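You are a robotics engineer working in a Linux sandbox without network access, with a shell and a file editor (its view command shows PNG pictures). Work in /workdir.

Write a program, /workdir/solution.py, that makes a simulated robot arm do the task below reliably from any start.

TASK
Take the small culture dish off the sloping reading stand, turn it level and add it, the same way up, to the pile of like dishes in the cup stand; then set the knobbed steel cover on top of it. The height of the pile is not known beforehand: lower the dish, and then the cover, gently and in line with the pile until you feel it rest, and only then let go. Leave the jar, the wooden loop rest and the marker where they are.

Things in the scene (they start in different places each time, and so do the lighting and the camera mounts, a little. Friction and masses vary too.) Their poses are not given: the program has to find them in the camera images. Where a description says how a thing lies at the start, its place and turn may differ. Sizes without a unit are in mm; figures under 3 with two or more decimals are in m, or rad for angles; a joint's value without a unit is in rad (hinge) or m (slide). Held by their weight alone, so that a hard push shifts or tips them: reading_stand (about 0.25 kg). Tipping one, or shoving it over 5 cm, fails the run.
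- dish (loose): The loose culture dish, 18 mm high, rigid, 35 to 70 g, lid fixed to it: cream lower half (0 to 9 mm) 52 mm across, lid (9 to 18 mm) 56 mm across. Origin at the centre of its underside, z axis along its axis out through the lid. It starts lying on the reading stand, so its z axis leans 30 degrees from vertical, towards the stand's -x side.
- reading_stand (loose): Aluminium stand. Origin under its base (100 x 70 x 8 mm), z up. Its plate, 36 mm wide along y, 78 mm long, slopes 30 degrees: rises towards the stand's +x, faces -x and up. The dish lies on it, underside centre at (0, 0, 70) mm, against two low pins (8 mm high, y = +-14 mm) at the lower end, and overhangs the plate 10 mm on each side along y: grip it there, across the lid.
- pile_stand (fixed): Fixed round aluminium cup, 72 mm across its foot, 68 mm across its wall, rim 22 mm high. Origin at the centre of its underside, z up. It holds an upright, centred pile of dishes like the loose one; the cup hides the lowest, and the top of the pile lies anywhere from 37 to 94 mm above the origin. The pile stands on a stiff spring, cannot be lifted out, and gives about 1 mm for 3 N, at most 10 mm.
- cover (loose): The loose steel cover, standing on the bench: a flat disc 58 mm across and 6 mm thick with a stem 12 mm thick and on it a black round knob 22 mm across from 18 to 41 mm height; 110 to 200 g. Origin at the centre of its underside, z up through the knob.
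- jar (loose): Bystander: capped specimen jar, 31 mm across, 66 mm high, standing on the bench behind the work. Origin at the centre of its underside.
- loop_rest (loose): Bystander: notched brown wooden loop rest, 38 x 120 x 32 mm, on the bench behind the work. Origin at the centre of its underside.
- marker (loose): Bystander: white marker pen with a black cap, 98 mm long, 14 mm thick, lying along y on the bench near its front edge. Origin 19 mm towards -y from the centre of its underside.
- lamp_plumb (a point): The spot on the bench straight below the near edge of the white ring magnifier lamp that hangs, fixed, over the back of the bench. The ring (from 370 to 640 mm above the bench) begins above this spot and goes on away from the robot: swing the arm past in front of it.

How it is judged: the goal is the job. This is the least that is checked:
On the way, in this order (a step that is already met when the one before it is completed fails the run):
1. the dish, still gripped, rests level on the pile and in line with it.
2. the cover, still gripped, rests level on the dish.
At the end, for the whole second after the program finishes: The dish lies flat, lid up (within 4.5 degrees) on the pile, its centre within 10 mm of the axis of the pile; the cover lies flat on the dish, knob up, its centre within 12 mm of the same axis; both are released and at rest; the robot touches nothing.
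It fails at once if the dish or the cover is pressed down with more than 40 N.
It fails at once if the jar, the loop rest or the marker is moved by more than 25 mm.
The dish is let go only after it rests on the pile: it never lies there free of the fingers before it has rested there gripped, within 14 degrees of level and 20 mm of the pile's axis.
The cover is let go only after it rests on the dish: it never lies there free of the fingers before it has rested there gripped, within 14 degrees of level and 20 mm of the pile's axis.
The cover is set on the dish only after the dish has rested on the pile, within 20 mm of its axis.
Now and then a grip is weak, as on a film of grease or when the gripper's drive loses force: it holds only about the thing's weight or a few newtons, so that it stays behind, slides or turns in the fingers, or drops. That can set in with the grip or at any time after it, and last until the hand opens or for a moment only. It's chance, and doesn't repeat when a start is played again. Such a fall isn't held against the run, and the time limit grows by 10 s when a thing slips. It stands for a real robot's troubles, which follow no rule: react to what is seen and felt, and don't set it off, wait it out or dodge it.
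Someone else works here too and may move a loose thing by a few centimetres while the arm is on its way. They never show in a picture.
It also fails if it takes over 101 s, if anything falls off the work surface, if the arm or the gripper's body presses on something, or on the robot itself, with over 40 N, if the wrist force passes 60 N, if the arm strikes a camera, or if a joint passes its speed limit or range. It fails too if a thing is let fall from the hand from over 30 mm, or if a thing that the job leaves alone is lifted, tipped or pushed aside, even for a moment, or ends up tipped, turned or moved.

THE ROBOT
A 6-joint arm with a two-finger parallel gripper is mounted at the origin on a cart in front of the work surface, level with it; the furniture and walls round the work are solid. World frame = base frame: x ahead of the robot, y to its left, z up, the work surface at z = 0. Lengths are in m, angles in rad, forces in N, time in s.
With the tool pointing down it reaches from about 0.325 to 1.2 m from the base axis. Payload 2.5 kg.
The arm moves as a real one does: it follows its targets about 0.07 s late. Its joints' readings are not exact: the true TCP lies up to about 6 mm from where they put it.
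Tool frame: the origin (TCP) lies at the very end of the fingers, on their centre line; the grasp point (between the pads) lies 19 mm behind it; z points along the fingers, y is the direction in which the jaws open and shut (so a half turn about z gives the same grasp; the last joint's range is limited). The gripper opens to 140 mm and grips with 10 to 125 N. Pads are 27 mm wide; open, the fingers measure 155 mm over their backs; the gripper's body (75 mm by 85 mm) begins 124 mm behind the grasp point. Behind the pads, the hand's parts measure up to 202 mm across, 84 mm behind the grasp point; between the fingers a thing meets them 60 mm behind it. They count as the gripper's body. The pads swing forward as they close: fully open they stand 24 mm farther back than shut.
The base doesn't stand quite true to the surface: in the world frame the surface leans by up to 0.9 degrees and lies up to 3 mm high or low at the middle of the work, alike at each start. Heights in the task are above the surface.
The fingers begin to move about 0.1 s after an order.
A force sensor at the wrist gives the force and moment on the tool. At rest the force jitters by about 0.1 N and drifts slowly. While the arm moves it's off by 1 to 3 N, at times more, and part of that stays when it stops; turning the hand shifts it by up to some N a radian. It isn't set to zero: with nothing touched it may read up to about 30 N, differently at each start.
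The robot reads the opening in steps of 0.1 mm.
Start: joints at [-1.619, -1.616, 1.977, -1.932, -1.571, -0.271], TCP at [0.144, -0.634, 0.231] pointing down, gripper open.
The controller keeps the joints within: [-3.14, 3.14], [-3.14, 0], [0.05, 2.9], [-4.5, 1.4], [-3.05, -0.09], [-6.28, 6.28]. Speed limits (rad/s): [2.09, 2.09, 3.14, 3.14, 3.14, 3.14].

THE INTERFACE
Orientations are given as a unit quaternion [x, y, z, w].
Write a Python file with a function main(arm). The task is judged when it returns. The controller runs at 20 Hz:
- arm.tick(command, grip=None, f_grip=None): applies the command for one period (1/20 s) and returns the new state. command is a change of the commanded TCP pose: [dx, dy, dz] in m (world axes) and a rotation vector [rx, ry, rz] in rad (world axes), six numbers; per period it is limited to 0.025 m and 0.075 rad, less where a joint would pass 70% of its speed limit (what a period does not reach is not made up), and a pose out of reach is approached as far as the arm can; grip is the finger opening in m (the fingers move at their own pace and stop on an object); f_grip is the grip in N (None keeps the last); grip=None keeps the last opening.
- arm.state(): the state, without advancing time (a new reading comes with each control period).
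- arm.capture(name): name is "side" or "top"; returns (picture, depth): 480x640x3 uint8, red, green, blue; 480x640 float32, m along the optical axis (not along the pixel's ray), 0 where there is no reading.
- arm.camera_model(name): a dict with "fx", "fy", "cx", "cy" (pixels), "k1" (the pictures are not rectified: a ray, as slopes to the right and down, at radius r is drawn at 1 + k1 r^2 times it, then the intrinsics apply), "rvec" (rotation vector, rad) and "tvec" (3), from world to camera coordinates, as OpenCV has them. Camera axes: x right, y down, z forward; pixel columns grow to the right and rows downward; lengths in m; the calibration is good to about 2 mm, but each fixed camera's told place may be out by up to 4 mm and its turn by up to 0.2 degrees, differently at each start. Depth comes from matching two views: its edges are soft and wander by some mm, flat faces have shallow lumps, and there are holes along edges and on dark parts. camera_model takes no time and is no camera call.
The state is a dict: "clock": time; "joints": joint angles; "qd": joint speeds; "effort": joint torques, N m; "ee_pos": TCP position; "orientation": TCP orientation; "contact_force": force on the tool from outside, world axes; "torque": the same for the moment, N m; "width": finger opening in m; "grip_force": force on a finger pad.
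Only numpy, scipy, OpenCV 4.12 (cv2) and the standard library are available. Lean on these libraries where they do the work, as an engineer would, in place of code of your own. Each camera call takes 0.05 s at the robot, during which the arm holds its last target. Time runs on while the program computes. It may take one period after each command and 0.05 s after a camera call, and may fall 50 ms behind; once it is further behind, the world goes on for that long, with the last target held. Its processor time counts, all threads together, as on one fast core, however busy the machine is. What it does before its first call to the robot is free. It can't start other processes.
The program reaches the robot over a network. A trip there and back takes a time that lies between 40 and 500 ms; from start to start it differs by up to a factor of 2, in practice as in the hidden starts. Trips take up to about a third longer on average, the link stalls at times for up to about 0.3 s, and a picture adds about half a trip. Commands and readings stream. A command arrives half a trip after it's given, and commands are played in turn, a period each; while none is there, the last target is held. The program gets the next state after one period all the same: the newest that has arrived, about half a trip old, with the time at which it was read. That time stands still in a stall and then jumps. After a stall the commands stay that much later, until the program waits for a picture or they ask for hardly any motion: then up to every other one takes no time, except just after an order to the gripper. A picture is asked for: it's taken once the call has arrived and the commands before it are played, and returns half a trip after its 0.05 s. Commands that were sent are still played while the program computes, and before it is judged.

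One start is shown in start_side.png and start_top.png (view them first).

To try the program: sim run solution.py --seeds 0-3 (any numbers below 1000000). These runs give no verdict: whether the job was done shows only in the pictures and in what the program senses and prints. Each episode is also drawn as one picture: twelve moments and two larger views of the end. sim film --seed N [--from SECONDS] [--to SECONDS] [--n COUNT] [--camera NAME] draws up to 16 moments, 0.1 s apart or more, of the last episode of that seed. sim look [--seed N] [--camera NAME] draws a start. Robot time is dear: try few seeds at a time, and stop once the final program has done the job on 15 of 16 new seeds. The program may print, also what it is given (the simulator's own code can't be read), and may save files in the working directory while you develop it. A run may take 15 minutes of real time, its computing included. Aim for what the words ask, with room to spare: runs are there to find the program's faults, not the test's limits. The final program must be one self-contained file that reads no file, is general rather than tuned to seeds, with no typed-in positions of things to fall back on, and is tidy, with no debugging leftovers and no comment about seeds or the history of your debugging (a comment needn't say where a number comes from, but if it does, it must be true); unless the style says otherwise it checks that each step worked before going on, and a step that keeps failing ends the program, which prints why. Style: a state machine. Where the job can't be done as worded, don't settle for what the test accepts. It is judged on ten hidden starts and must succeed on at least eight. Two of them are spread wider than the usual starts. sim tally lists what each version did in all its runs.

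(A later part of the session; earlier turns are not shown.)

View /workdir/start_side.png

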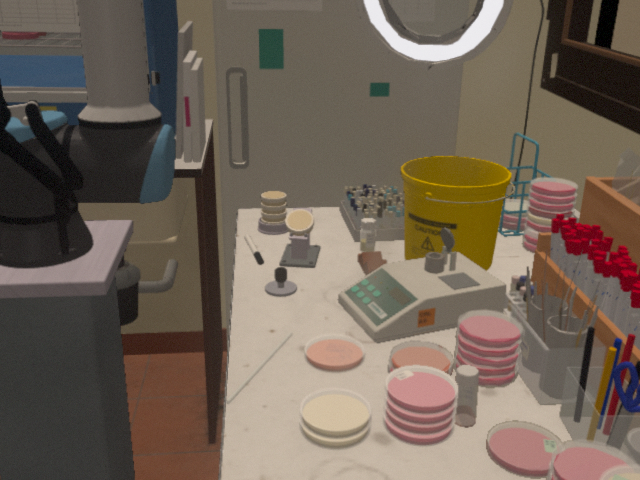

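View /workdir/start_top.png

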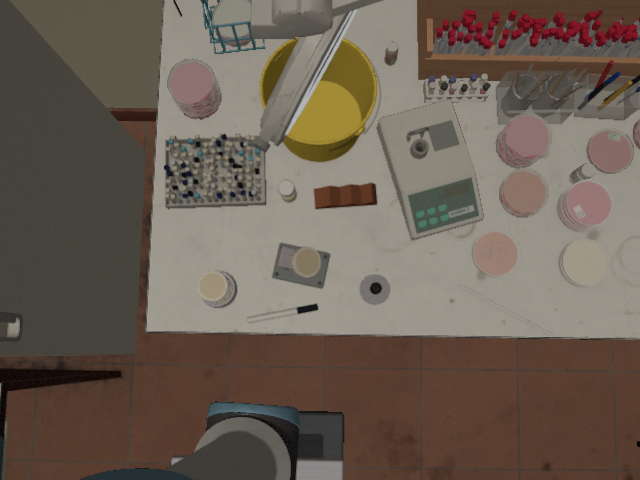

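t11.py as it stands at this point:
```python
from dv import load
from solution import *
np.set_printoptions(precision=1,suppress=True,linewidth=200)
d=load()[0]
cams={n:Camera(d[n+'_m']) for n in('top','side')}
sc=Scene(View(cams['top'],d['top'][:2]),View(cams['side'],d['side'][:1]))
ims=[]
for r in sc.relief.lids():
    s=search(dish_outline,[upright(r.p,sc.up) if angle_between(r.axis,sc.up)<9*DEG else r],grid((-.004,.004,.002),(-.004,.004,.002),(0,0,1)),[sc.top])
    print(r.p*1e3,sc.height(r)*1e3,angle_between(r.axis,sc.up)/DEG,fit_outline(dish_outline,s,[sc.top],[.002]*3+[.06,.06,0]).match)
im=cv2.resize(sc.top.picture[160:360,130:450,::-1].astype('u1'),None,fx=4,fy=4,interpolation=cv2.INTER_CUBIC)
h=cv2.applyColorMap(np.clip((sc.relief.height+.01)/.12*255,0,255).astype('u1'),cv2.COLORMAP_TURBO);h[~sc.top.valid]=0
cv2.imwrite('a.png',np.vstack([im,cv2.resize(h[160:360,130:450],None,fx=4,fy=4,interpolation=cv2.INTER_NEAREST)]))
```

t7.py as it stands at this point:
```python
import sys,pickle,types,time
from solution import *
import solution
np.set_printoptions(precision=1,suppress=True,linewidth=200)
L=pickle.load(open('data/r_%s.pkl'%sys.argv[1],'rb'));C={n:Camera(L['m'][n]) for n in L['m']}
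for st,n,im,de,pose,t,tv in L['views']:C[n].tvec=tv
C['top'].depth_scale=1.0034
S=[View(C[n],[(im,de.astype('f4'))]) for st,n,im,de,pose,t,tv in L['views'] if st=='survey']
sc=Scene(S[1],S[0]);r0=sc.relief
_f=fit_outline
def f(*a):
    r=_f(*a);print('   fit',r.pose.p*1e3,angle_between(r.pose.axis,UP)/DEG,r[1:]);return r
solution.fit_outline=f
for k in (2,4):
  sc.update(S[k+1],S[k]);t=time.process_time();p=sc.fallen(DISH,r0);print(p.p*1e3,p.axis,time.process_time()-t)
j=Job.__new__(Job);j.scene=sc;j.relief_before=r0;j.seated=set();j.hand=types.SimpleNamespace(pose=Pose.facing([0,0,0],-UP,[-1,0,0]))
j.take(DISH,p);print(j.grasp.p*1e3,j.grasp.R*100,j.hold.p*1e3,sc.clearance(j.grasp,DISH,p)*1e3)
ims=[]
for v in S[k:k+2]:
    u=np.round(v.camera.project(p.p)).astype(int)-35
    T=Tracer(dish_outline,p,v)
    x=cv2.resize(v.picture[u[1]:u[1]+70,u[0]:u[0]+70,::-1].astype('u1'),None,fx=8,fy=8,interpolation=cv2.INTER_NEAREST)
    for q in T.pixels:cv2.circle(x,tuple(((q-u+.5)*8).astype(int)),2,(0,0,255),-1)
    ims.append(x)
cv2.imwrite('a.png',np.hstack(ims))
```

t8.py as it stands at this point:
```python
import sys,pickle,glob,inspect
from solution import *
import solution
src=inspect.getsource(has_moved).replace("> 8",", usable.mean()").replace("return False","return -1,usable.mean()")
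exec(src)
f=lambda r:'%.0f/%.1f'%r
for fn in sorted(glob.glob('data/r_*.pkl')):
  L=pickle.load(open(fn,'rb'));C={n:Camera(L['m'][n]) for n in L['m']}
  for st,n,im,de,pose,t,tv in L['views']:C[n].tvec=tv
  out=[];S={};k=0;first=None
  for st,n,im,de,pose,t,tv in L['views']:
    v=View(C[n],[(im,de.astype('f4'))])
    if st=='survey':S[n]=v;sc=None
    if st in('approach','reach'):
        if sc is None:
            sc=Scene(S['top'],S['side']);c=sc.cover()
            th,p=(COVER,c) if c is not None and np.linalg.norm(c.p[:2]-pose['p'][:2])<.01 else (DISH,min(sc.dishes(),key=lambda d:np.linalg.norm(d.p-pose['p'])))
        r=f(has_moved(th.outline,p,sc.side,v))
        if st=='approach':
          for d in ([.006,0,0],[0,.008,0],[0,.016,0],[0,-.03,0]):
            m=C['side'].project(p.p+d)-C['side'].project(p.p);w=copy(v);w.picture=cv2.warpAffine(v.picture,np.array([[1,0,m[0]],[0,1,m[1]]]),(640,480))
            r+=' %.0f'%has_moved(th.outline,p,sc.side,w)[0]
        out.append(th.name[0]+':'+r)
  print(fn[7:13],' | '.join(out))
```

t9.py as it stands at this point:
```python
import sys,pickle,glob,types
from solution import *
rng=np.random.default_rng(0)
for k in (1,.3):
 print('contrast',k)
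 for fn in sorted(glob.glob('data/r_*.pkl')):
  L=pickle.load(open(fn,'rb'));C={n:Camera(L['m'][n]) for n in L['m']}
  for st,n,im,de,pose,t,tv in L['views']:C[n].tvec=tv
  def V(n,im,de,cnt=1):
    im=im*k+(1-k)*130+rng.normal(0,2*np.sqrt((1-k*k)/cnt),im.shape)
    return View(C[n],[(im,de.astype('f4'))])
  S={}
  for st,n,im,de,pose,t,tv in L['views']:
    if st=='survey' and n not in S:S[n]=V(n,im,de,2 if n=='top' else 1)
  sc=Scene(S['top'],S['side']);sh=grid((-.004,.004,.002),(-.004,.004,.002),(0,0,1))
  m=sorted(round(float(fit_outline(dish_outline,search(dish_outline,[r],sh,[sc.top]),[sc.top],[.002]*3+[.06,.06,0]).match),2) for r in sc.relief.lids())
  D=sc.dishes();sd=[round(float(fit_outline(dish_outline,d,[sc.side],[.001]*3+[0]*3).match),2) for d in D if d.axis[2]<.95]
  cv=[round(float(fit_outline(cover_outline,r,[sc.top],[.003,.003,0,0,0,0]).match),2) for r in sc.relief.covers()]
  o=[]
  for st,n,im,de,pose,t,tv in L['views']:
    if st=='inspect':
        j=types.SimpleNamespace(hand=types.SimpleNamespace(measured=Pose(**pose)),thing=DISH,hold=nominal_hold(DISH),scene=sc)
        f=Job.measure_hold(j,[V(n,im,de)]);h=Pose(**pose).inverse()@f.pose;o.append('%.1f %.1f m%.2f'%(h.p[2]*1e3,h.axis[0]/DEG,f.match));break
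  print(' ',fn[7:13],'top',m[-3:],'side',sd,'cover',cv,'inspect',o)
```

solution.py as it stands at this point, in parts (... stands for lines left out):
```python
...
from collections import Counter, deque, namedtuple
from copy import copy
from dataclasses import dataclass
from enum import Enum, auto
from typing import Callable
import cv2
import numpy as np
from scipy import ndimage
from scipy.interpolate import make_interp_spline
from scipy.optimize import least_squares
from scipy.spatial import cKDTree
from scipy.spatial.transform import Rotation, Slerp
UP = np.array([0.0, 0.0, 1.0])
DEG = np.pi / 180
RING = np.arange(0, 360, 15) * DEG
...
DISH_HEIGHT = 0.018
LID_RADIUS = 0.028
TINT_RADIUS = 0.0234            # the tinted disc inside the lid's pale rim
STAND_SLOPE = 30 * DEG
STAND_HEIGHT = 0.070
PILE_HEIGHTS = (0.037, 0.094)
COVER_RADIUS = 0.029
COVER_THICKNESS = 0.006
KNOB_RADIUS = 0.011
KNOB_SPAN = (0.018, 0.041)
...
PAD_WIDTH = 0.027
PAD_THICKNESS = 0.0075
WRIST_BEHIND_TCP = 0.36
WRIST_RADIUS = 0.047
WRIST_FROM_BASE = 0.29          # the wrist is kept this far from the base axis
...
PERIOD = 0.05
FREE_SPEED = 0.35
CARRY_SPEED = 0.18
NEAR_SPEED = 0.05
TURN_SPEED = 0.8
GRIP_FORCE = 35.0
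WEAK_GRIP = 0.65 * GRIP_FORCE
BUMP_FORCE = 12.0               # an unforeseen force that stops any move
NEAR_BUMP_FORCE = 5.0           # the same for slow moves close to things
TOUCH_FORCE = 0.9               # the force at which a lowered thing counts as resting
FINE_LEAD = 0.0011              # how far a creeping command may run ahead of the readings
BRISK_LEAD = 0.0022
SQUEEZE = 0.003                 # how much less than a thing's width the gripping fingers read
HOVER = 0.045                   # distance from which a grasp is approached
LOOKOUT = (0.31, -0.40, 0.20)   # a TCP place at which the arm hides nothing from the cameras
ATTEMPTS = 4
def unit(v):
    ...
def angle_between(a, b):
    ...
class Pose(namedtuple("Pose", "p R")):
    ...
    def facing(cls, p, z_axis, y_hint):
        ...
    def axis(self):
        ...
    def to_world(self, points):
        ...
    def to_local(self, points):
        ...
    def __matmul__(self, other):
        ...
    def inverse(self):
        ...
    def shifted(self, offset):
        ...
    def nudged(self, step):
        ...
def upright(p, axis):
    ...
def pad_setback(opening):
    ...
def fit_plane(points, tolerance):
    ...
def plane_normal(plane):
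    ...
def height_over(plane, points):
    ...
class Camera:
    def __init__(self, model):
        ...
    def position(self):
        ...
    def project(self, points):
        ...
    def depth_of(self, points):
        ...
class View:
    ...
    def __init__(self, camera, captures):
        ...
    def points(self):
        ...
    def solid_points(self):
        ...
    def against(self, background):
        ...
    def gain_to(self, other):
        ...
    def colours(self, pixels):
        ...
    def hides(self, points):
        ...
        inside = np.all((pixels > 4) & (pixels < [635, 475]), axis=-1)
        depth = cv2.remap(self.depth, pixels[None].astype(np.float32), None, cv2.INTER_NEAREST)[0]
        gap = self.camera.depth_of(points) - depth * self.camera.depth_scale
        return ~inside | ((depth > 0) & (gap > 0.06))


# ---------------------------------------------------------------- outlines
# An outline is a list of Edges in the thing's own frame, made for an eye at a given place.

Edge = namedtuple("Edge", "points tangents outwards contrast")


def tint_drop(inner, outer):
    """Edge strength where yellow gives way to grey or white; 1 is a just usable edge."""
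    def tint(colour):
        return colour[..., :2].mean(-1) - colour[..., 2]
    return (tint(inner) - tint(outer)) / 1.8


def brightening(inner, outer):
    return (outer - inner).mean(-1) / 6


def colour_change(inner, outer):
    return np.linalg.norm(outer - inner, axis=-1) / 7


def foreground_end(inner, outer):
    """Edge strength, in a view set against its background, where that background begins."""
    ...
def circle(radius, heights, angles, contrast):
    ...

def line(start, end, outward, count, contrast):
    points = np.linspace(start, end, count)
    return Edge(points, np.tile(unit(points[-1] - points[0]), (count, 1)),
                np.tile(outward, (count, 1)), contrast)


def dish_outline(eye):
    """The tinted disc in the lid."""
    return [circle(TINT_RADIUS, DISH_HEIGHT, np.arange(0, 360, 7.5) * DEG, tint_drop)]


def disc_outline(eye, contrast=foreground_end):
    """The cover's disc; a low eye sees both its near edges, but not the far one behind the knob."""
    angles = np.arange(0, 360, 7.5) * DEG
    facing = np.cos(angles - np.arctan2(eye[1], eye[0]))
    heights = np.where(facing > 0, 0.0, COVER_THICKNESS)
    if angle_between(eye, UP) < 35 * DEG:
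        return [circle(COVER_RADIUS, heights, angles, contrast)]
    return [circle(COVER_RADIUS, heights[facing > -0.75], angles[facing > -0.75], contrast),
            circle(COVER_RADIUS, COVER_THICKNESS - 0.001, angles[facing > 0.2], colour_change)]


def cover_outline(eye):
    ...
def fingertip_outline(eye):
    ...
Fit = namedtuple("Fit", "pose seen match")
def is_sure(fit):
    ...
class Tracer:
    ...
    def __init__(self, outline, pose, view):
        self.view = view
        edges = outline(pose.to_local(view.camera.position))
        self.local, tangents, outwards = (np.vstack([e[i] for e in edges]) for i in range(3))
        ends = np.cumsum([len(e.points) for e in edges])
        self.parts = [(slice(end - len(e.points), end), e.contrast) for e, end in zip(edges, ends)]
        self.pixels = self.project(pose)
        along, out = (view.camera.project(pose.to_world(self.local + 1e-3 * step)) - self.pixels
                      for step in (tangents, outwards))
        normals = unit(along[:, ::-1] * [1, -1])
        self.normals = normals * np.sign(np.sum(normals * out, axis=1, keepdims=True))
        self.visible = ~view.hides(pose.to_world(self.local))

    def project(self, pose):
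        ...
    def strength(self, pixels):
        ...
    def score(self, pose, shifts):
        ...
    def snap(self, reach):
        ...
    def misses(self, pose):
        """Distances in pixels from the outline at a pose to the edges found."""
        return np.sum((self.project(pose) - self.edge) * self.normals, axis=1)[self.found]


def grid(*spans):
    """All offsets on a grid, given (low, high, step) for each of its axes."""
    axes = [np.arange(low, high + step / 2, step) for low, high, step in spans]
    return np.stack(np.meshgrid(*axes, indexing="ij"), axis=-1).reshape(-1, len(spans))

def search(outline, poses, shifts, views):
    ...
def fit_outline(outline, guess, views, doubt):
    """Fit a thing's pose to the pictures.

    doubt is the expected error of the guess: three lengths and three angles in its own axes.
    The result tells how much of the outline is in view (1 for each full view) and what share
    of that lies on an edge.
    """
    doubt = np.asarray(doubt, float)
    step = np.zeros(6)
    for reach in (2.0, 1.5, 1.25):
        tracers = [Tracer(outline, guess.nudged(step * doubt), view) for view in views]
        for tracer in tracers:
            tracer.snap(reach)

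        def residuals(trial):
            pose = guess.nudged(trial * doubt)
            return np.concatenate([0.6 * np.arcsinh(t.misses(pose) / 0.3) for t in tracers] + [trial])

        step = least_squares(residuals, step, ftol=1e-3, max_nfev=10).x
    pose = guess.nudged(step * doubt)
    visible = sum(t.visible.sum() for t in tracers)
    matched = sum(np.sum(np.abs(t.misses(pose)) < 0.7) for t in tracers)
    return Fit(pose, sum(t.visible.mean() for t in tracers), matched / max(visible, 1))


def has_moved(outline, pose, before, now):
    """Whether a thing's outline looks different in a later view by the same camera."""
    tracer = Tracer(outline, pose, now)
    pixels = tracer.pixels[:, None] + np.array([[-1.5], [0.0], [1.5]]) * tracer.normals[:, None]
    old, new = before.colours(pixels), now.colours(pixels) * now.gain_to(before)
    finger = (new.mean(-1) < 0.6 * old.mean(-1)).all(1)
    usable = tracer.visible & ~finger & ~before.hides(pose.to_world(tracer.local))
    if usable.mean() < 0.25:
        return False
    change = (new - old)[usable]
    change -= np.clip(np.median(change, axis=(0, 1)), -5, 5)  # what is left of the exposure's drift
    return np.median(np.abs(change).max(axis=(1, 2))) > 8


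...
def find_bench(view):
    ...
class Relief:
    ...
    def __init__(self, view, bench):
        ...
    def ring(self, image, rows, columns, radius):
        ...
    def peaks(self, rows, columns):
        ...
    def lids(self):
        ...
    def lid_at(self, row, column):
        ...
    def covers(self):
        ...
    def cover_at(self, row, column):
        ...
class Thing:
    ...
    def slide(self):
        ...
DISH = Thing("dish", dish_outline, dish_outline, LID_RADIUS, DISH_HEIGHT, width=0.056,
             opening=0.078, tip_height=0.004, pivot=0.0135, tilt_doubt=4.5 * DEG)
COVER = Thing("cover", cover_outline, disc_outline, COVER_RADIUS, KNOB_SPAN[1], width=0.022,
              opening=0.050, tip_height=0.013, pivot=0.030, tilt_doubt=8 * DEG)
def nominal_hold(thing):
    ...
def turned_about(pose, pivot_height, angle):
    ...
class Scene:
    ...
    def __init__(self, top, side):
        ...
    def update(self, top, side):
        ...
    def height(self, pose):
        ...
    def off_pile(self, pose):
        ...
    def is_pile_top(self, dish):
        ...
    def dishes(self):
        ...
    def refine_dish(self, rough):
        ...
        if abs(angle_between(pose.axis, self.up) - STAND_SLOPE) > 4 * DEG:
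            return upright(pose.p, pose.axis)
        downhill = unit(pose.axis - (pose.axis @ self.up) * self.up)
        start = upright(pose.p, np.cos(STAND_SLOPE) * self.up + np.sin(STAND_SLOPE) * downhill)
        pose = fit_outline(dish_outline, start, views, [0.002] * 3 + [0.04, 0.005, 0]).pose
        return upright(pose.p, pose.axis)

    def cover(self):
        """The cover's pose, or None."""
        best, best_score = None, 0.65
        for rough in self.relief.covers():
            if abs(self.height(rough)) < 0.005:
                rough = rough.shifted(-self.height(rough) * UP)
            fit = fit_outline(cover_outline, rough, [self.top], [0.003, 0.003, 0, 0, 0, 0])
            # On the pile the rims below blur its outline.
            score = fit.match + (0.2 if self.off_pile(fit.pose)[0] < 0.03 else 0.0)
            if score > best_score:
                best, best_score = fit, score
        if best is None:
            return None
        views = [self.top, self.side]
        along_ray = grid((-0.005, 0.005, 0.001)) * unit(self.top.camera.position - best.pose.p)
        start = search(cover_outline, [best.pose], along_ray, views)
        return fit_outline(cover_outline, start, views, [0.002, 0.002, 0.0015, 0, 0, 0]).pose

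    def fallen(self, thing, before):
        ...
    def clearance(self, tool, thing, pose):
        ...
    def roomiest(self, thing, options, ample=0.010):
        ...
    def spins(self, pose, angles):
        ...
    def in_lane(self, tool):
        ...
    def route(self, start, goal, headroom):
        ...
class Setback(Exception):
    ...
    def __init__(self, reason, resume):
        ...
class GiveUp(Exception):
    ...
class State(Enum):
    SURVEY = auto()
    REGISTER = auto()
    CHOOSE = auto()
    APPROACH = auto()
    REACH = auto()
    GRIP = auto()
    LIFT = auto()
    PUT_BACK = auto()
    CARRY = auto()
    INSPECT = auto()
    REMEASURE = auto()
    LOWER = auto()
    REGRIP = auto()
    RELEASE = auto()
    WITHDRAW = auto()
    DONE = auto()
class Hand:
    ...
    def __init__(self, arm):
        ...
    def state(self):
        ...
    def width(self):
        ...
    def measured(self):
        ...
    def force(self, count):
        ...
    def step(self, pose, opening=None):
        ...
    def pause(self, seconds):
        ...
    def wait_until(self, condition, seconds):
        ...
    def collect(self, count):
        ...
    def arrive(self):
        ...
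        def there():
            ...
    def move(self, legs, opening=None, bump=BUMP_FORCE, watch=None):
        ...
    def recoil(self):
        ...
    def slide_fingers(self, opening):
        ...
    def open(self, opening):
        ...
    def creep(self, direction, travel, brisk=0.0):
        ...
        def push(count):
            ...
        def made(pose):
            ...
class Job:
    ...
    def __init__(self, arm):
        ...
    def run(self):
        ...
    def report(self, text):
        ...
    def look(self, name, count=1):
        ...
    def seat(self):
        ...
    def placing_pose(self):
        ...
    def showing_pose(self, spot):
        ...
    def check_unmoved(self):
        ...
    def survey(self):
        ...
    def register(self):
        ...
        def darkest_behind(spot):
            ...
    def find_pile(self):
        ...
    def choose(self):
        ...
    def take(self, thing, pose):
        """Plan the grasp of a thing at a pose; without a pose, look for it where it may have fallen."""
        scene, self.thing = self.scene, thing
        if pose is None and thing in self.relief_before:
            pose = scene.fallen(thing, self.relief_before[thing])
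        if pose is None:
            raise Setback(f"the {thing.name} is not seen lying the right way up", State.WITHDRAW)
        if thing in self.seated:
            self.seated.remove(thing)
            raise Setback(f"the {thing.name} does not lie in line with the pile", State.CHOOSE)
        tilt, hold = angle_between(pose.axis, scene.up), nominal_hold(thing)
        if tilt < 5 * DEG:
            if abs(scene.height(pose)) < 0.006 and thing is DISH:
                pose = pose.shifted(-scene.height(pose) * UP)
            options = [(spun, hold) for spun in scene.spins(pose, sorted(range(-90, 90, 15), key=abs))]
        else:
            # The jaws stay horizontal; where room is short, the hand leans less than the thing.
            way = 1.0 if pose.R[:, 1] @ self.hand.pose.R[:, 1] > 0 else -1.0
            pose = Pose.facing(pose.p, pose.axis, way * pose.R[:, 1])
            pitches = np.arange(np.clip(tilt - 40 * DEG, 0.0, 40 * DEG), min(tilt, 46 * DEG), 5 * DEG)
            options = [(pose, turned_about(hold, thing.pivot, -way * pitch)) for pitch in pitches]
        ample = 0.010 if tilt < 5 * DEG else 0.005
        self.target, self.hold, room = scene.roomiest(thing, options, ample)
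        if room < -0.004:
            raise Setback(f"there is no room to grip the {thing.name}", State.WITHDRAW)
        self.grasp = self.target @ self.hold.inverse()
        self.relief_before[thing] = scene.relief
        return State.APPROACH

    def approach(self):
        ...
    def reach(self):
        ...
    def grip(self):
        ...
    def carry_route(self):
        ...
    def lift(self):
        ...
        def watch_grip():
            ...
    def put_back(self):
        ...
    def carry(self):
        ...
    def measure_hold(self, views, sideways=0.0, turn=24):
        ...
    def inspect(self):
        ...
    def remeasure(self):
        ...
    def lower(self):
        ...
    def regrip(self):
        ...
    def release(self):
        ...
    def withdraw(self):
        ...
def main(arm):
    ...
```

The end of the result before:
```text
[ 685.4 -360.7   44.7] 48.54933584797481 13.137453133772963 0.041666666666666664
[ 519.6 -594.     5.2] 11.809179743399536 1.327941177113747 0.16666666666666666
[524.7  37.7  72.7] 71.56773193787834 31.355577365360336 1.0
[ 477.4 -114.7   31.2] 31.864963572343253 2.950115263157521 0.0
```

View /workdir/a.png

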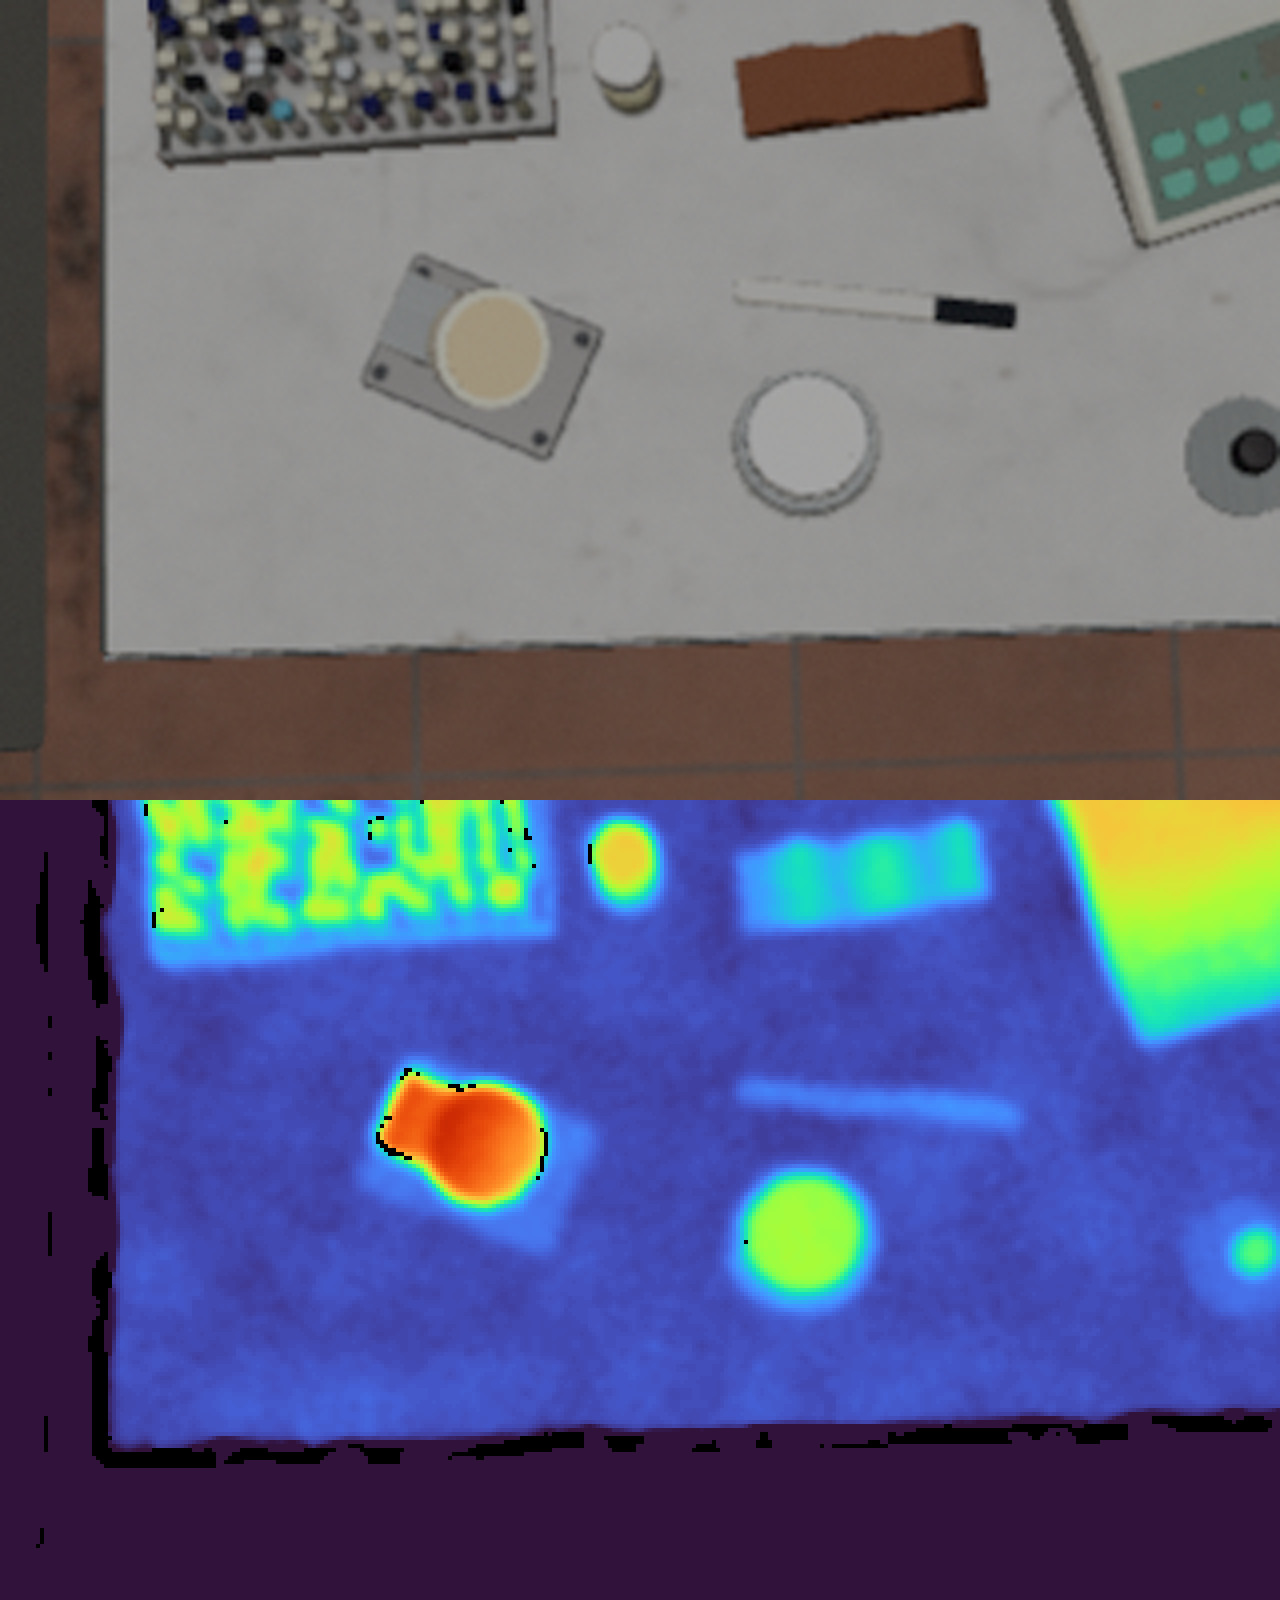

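```bash
cd /workdir; cp solution.py v1.py; python3 - <<'E'
s=open('solution.py').read()
def rep(a,b):
    global s
    assert s.count(a)==1,(s.count(a),a)
    s=s.replace(a,b)
def between(a,b,new):
    global s
    i=s.index(a);j=s.index(b,i);s=s[:i]+new+s[j:]
rep('''made for an eye at a given place.

Edge = namedtuple("Edge", "points tangents outwards contrast")''','''made for an eye at a given place.
# Edges with different cue numbers are alternatives: those of one cue suffice to tell the thing.

Edge = namedtuple("Edge", "points tangents outwards contrast cue", defaults=[0])''')
rep('''def colour_change(''','''def darkening(inner, outer):
    return brightening(outer, inner)


def colour_change(''')
between("def dish_outline","def disc_outline",'''def tint_outline(eye):
    """The tinted disc in the dish's lid."""
    return [circle(TINT_RADIUS, DISH_HEIGHT, np.arange(0, 360, 7.5) * DEG, tint_drop)]


def dish_outline(eye):
    """The tinted disc, and the lid's bright rim, which remains when glare washes the tint out."""
    rim = circle(LID_RADIUS - 0.0005, DISH_HEIGHT, np.arange(0, 360, 7.5) * DEG, darkening)
    return tint_outline(eye) + [rim._replace(cue=1)]


''')
rep('''        self.pixels = self.project(pose)
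''','''        self.cues = np.concatenate([np.full(len(e.points), e.cue) for e in edges])
        self.pixels = self.project(pose)
''')
rep('''axis=1)[self.found]

''','''axis=1)[self.found]

    def matched(self, pose):
        """The share of the outline that lies on an edge, by its best cue."""
        close = self.cues[self.found][np.abs(self.misses(pose)) < 0.7]
        return max(np.sum(close == cue) / np.sum(self.cues == cue) for cue in set(self.cues))

''')
between("    visible = sum(t.visible.sum()","\n\ndef has_moved",'''    seen = sum(t.visible.mean() for t in tracers)
    return Fit(pose, seen, sum(t.matched(pose) for t in tracers) / max(seen, 0.01))
''')
rep('''    def cover(self):''','''    def is_lid_up(self, dish):
        """Whether either camera sees the lid's tint; the rim alone could be that of a dish upside down."""
        return any(is_sure(fit_outline(tint_outline, dish, [view], [0.001] * 3 + [0] * 3))
                   for view in (self.top, self.side))

    def cover(self):''')
rep('''        if pose is None and thing in self.relief_before:
            pose = scene.fallen(thing, self.relief_before[thing])
''','''        if thing in self.relief_before:
            if pose is None:
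                pose = scene.fallen(thing, self.relief_before[thing])
            if pose is not None and thing is DISH and not scene.is_lid_up(pose):
                pose = None
''')
open('solution.py','w').write(s)
E
python3 t11.py; sed -i 's/for k in (1,.3)/for k in (1,.5)/' t9.py; python3 t9.py | cut -c1-150; python3 t7.py 108081 2>&1 | head -4; python3 t8.py | cut -c1-120
cat > t12.py <<'E'
import sys,pickle,glob,types
import solution,v1
import numpy as np
np.set_printoptions(precision=1,suppress=True,linewidth=200)
for fn in sorted(glob.glob('data/r_*.pkl')):
  L=pickle.load(open(fn,'rb'));R=[]
  for M in (v1,solution):
    C={n:M.Camera(L['m'][n]) for n in L['m']}
    for st,n,im,de,pose,t,tv in L['views']:C[n].tvec=tv
    S={}
    for st,n,im,de,pose,t,tv in L['views']:
      if st=='survey' and n not in S:S[n]=M.View(C[n],[(im,de.astype('f4'))])
    j=M.Job.__new__(M.Job);j.scene=M.Scene(S['top'],S['side']);j.cameras=C;j.find_pile()
    d=[p for p in j.scene.dishes() if p.axis[2]<.95][0];R.append((j.scene.pile.p,d))
  print(fn[7:13],'pile',(R[1][0]-R[0][0])*1e3,'dish',(R[1][1].p-R[0][1].p)*1e3,'%.1f'%np.degrees(M.angle_between(R[0][1].axis,R[1][1].axis)),j.scene.is_lid_up(d))
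E
python3 t12.py
```

```text
[ 685.4 -360.7   44.7] 48.54933584797481 13.137453133772963 0.14583333333333334
[ 519.6 -594.     5.2] 11.809179743399536 1.327941177113747 0.1875
[524.7  37.7  72.7] 71.56773193787834 31.355577365360336 1.0
[ 477.4 -114.7   31.2] 31.864963572343253 2.950115263157521 1.0
contrast 1
  101587 top [0.25, 1.0, 1.0] side [0.96] cover [0.23, 0.93] inspect ['17.2 -5.5 m0.60']
  106913 top [0.35, 1.0, 1.0] side [0.98] cover [0.3, 0.92] inspect ['-0.2 1.2 m0.96']
  107954 top [0.31, 1.0, 1.0] side [0.98] cover [0.93] inspect ['3.7 0.4 m1.00']
  108081 top [0.46, 1.0, 1.0] side [1.0] cover [0.9] inspect ['4.5 -3.0 m1.00']
  109036 top [0.35, 1.0, 1.0] side [1.0] cover [0.18, 0.94] inspect ['3.9 0.3 m1.00']
  109800 top [0.29, 1.0, 1.0] side [1.0] cover [0.21, 0.94] inspect ['3.0 0.3 m1.00']
  114363 top [0.4, 1.0, 1.0] side [0.96] cover [0.18, 0.89] inspect ['2.8 0.8 m0.96']
  114766 top [0.23, 1.0, 1.0] side [1.0] cover [0.21, 0.21, 0.9] inspect ['3.3 0.7 m0.98']
  120231 top [0.02, 1.0, 1.0] side [1.0] cover [0.24, 0.29, 0.9] inspect ['2.5 0.9 m0.90']
  123738 top [0.12, 1.0, 1.0] side [0.96] cover [0.18, 0.92] inspect ['3.7 0.6 m0.90']
  134554 top [0.46, 1.0, 1.0] side [1.0] cover [0.19, 0.22, 0.93] inspect ['3.2 0.6 m1.00']
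  137477 top [0.27, 1.0, 1.0] side [1.0] cover [0.21, 1.0] inspect ['2.7 0.8 m1.00']
contrast 0.5
  101587 top [0.29, 0.96, 1.0] side [0.96] cover [0.19, 0.93] inspect ['14.3 9.1 m0.52']
  106913 top [0.31, 0.9, 0.9] side [0.98] cover [0.92] inspect ['-0.1 1.3 m0.92']
  107954 top [0.42, 0.98, 0.98] side [1.0] cover [0.94] inspect ['3.8 0.5 m1.00']
  108081 top [0.42, 0.96, 1.0] side [1.0] cover [0.9] inspect ['4.8 -3.1 m1.00']
  109036 top [0.52, 0.92, 0.98] side [1.0] cover [0.94] inspect ['4.0 0.5 m1.00']
  109800 top [0.46, 1.0, 1.0] side [1.0] cover [0.94] inspect ['3.0 0.5 m1.00']
  114363 top [0.5, 0.96, 1.0] side [0.9] cover [0.87] inspect ['3.0 0.9 m0.94']
  114766 top [0.21, 0.88, 0.96] side [0.96] cover [0.9] inspect ['3.3 0.5 m0.98']
  120231 top [0.27, 0.81, 0.94] side [0.79] cover [0.21, 0.89] inspect ['2.5 0.8 m0.83']
  123738 top [0.08, 0.92, 0.96] side [0.96] cover [0.93] inspect ['3.9 0.7 m0.94']
  134554 top [0.58, 1.0, 1.0] side [1.0] cover [0.14, 0.95] inspect ['3.3 0.6 m0.94']
  137477 top [0.33, 0.94, 1.0] side [0.98] cover [0.99] inspect ['2.8 1.1 m0.92']
   fit [510.2  20.   34.2] 30.791886776524404 (np.float64(1.5833333333333335), np.float64(0.5921052631578947))
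   fit [509.9  20.3  34.1] 30.675829094567707 (np.float64(1.5833333333333335), np.float64(0.5789473684210525))
   fit [ 464.1 -278.4   28.1] 58.19642695862855 (np.float64(2.0), np.float64(0.15625))
   fit [ 462.4 -278.    28.1] 57.45012242738879 (np.float64(2.0), np.float64(0.15625))
101587 pile [-0.1  0.1 -0.6] dish [ 0.4 -0.1 -0.4] 0.9 True
106913 pile [-0.   0.1 -0.6] dish [ 0.1  0.3 -0.6] 0.2 True
107954 pile [ 0.1  0.1 -0.4] dish [ 0.4  0.1 -0.6] 0.5 True
108081 pile [-0.  -0.2 -0.1] dish [ 0.1  0.3 -0.3] 0.2 True
109036 pile [-0.   0.  -0.5] dish [ 0.   0.2 -0.4] 0.2 True
109800 pile [-0.  -0.  -0.5] dish [ 0.2  0.1 -0.3] 0.1 True
114363 pile [-0.1  0.  -0.4] dish [ 0.3  0.3 -0.5] 0.7 True
114766 pile [ 0.   0.  -0.7] dish [-0.1  0.3 -0.5] 0.3 True
120231 pile [-0.1  0.  -0.2] dish [-0.1  0.3 -0.3] 1.0 True
123738 pile [-0.1  0.  -0.4] dish [ 0.1  0.3 -0.8] 0.0 True
134554 pile [-0.1 -0.  -0.5] dish [ 0.   0.2 -0.3] 0.2 True
137477 pile [-0.1 -0.1 -0.4] dish [ 0.5  0.1 -0.3] 1.0 True
Traceback (most recent call last):
  File "/workdir/t8.py", line 16, in <module>
    sc=Scene(S['top'],S['side']);c=sc.cover()
                                   ~~~~~~~~^^
  File "/workdir/solution.py", line 631, in cover
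    score = fit.match + (0.2 if self.off_pile(fit.pose)[0] < 0.03 else 0.0)
                                ~~~~~~~~~~~~~^^^^^^^^^^
  File "/workdir/solution.py", line 578, in off_pile
    x, y, z = self.pile.to_local(pose.p)
              ^^^^^^^^^^^^^^^^^^
AttributeError: 'NoneType' object has no attribute 'to_local'
```

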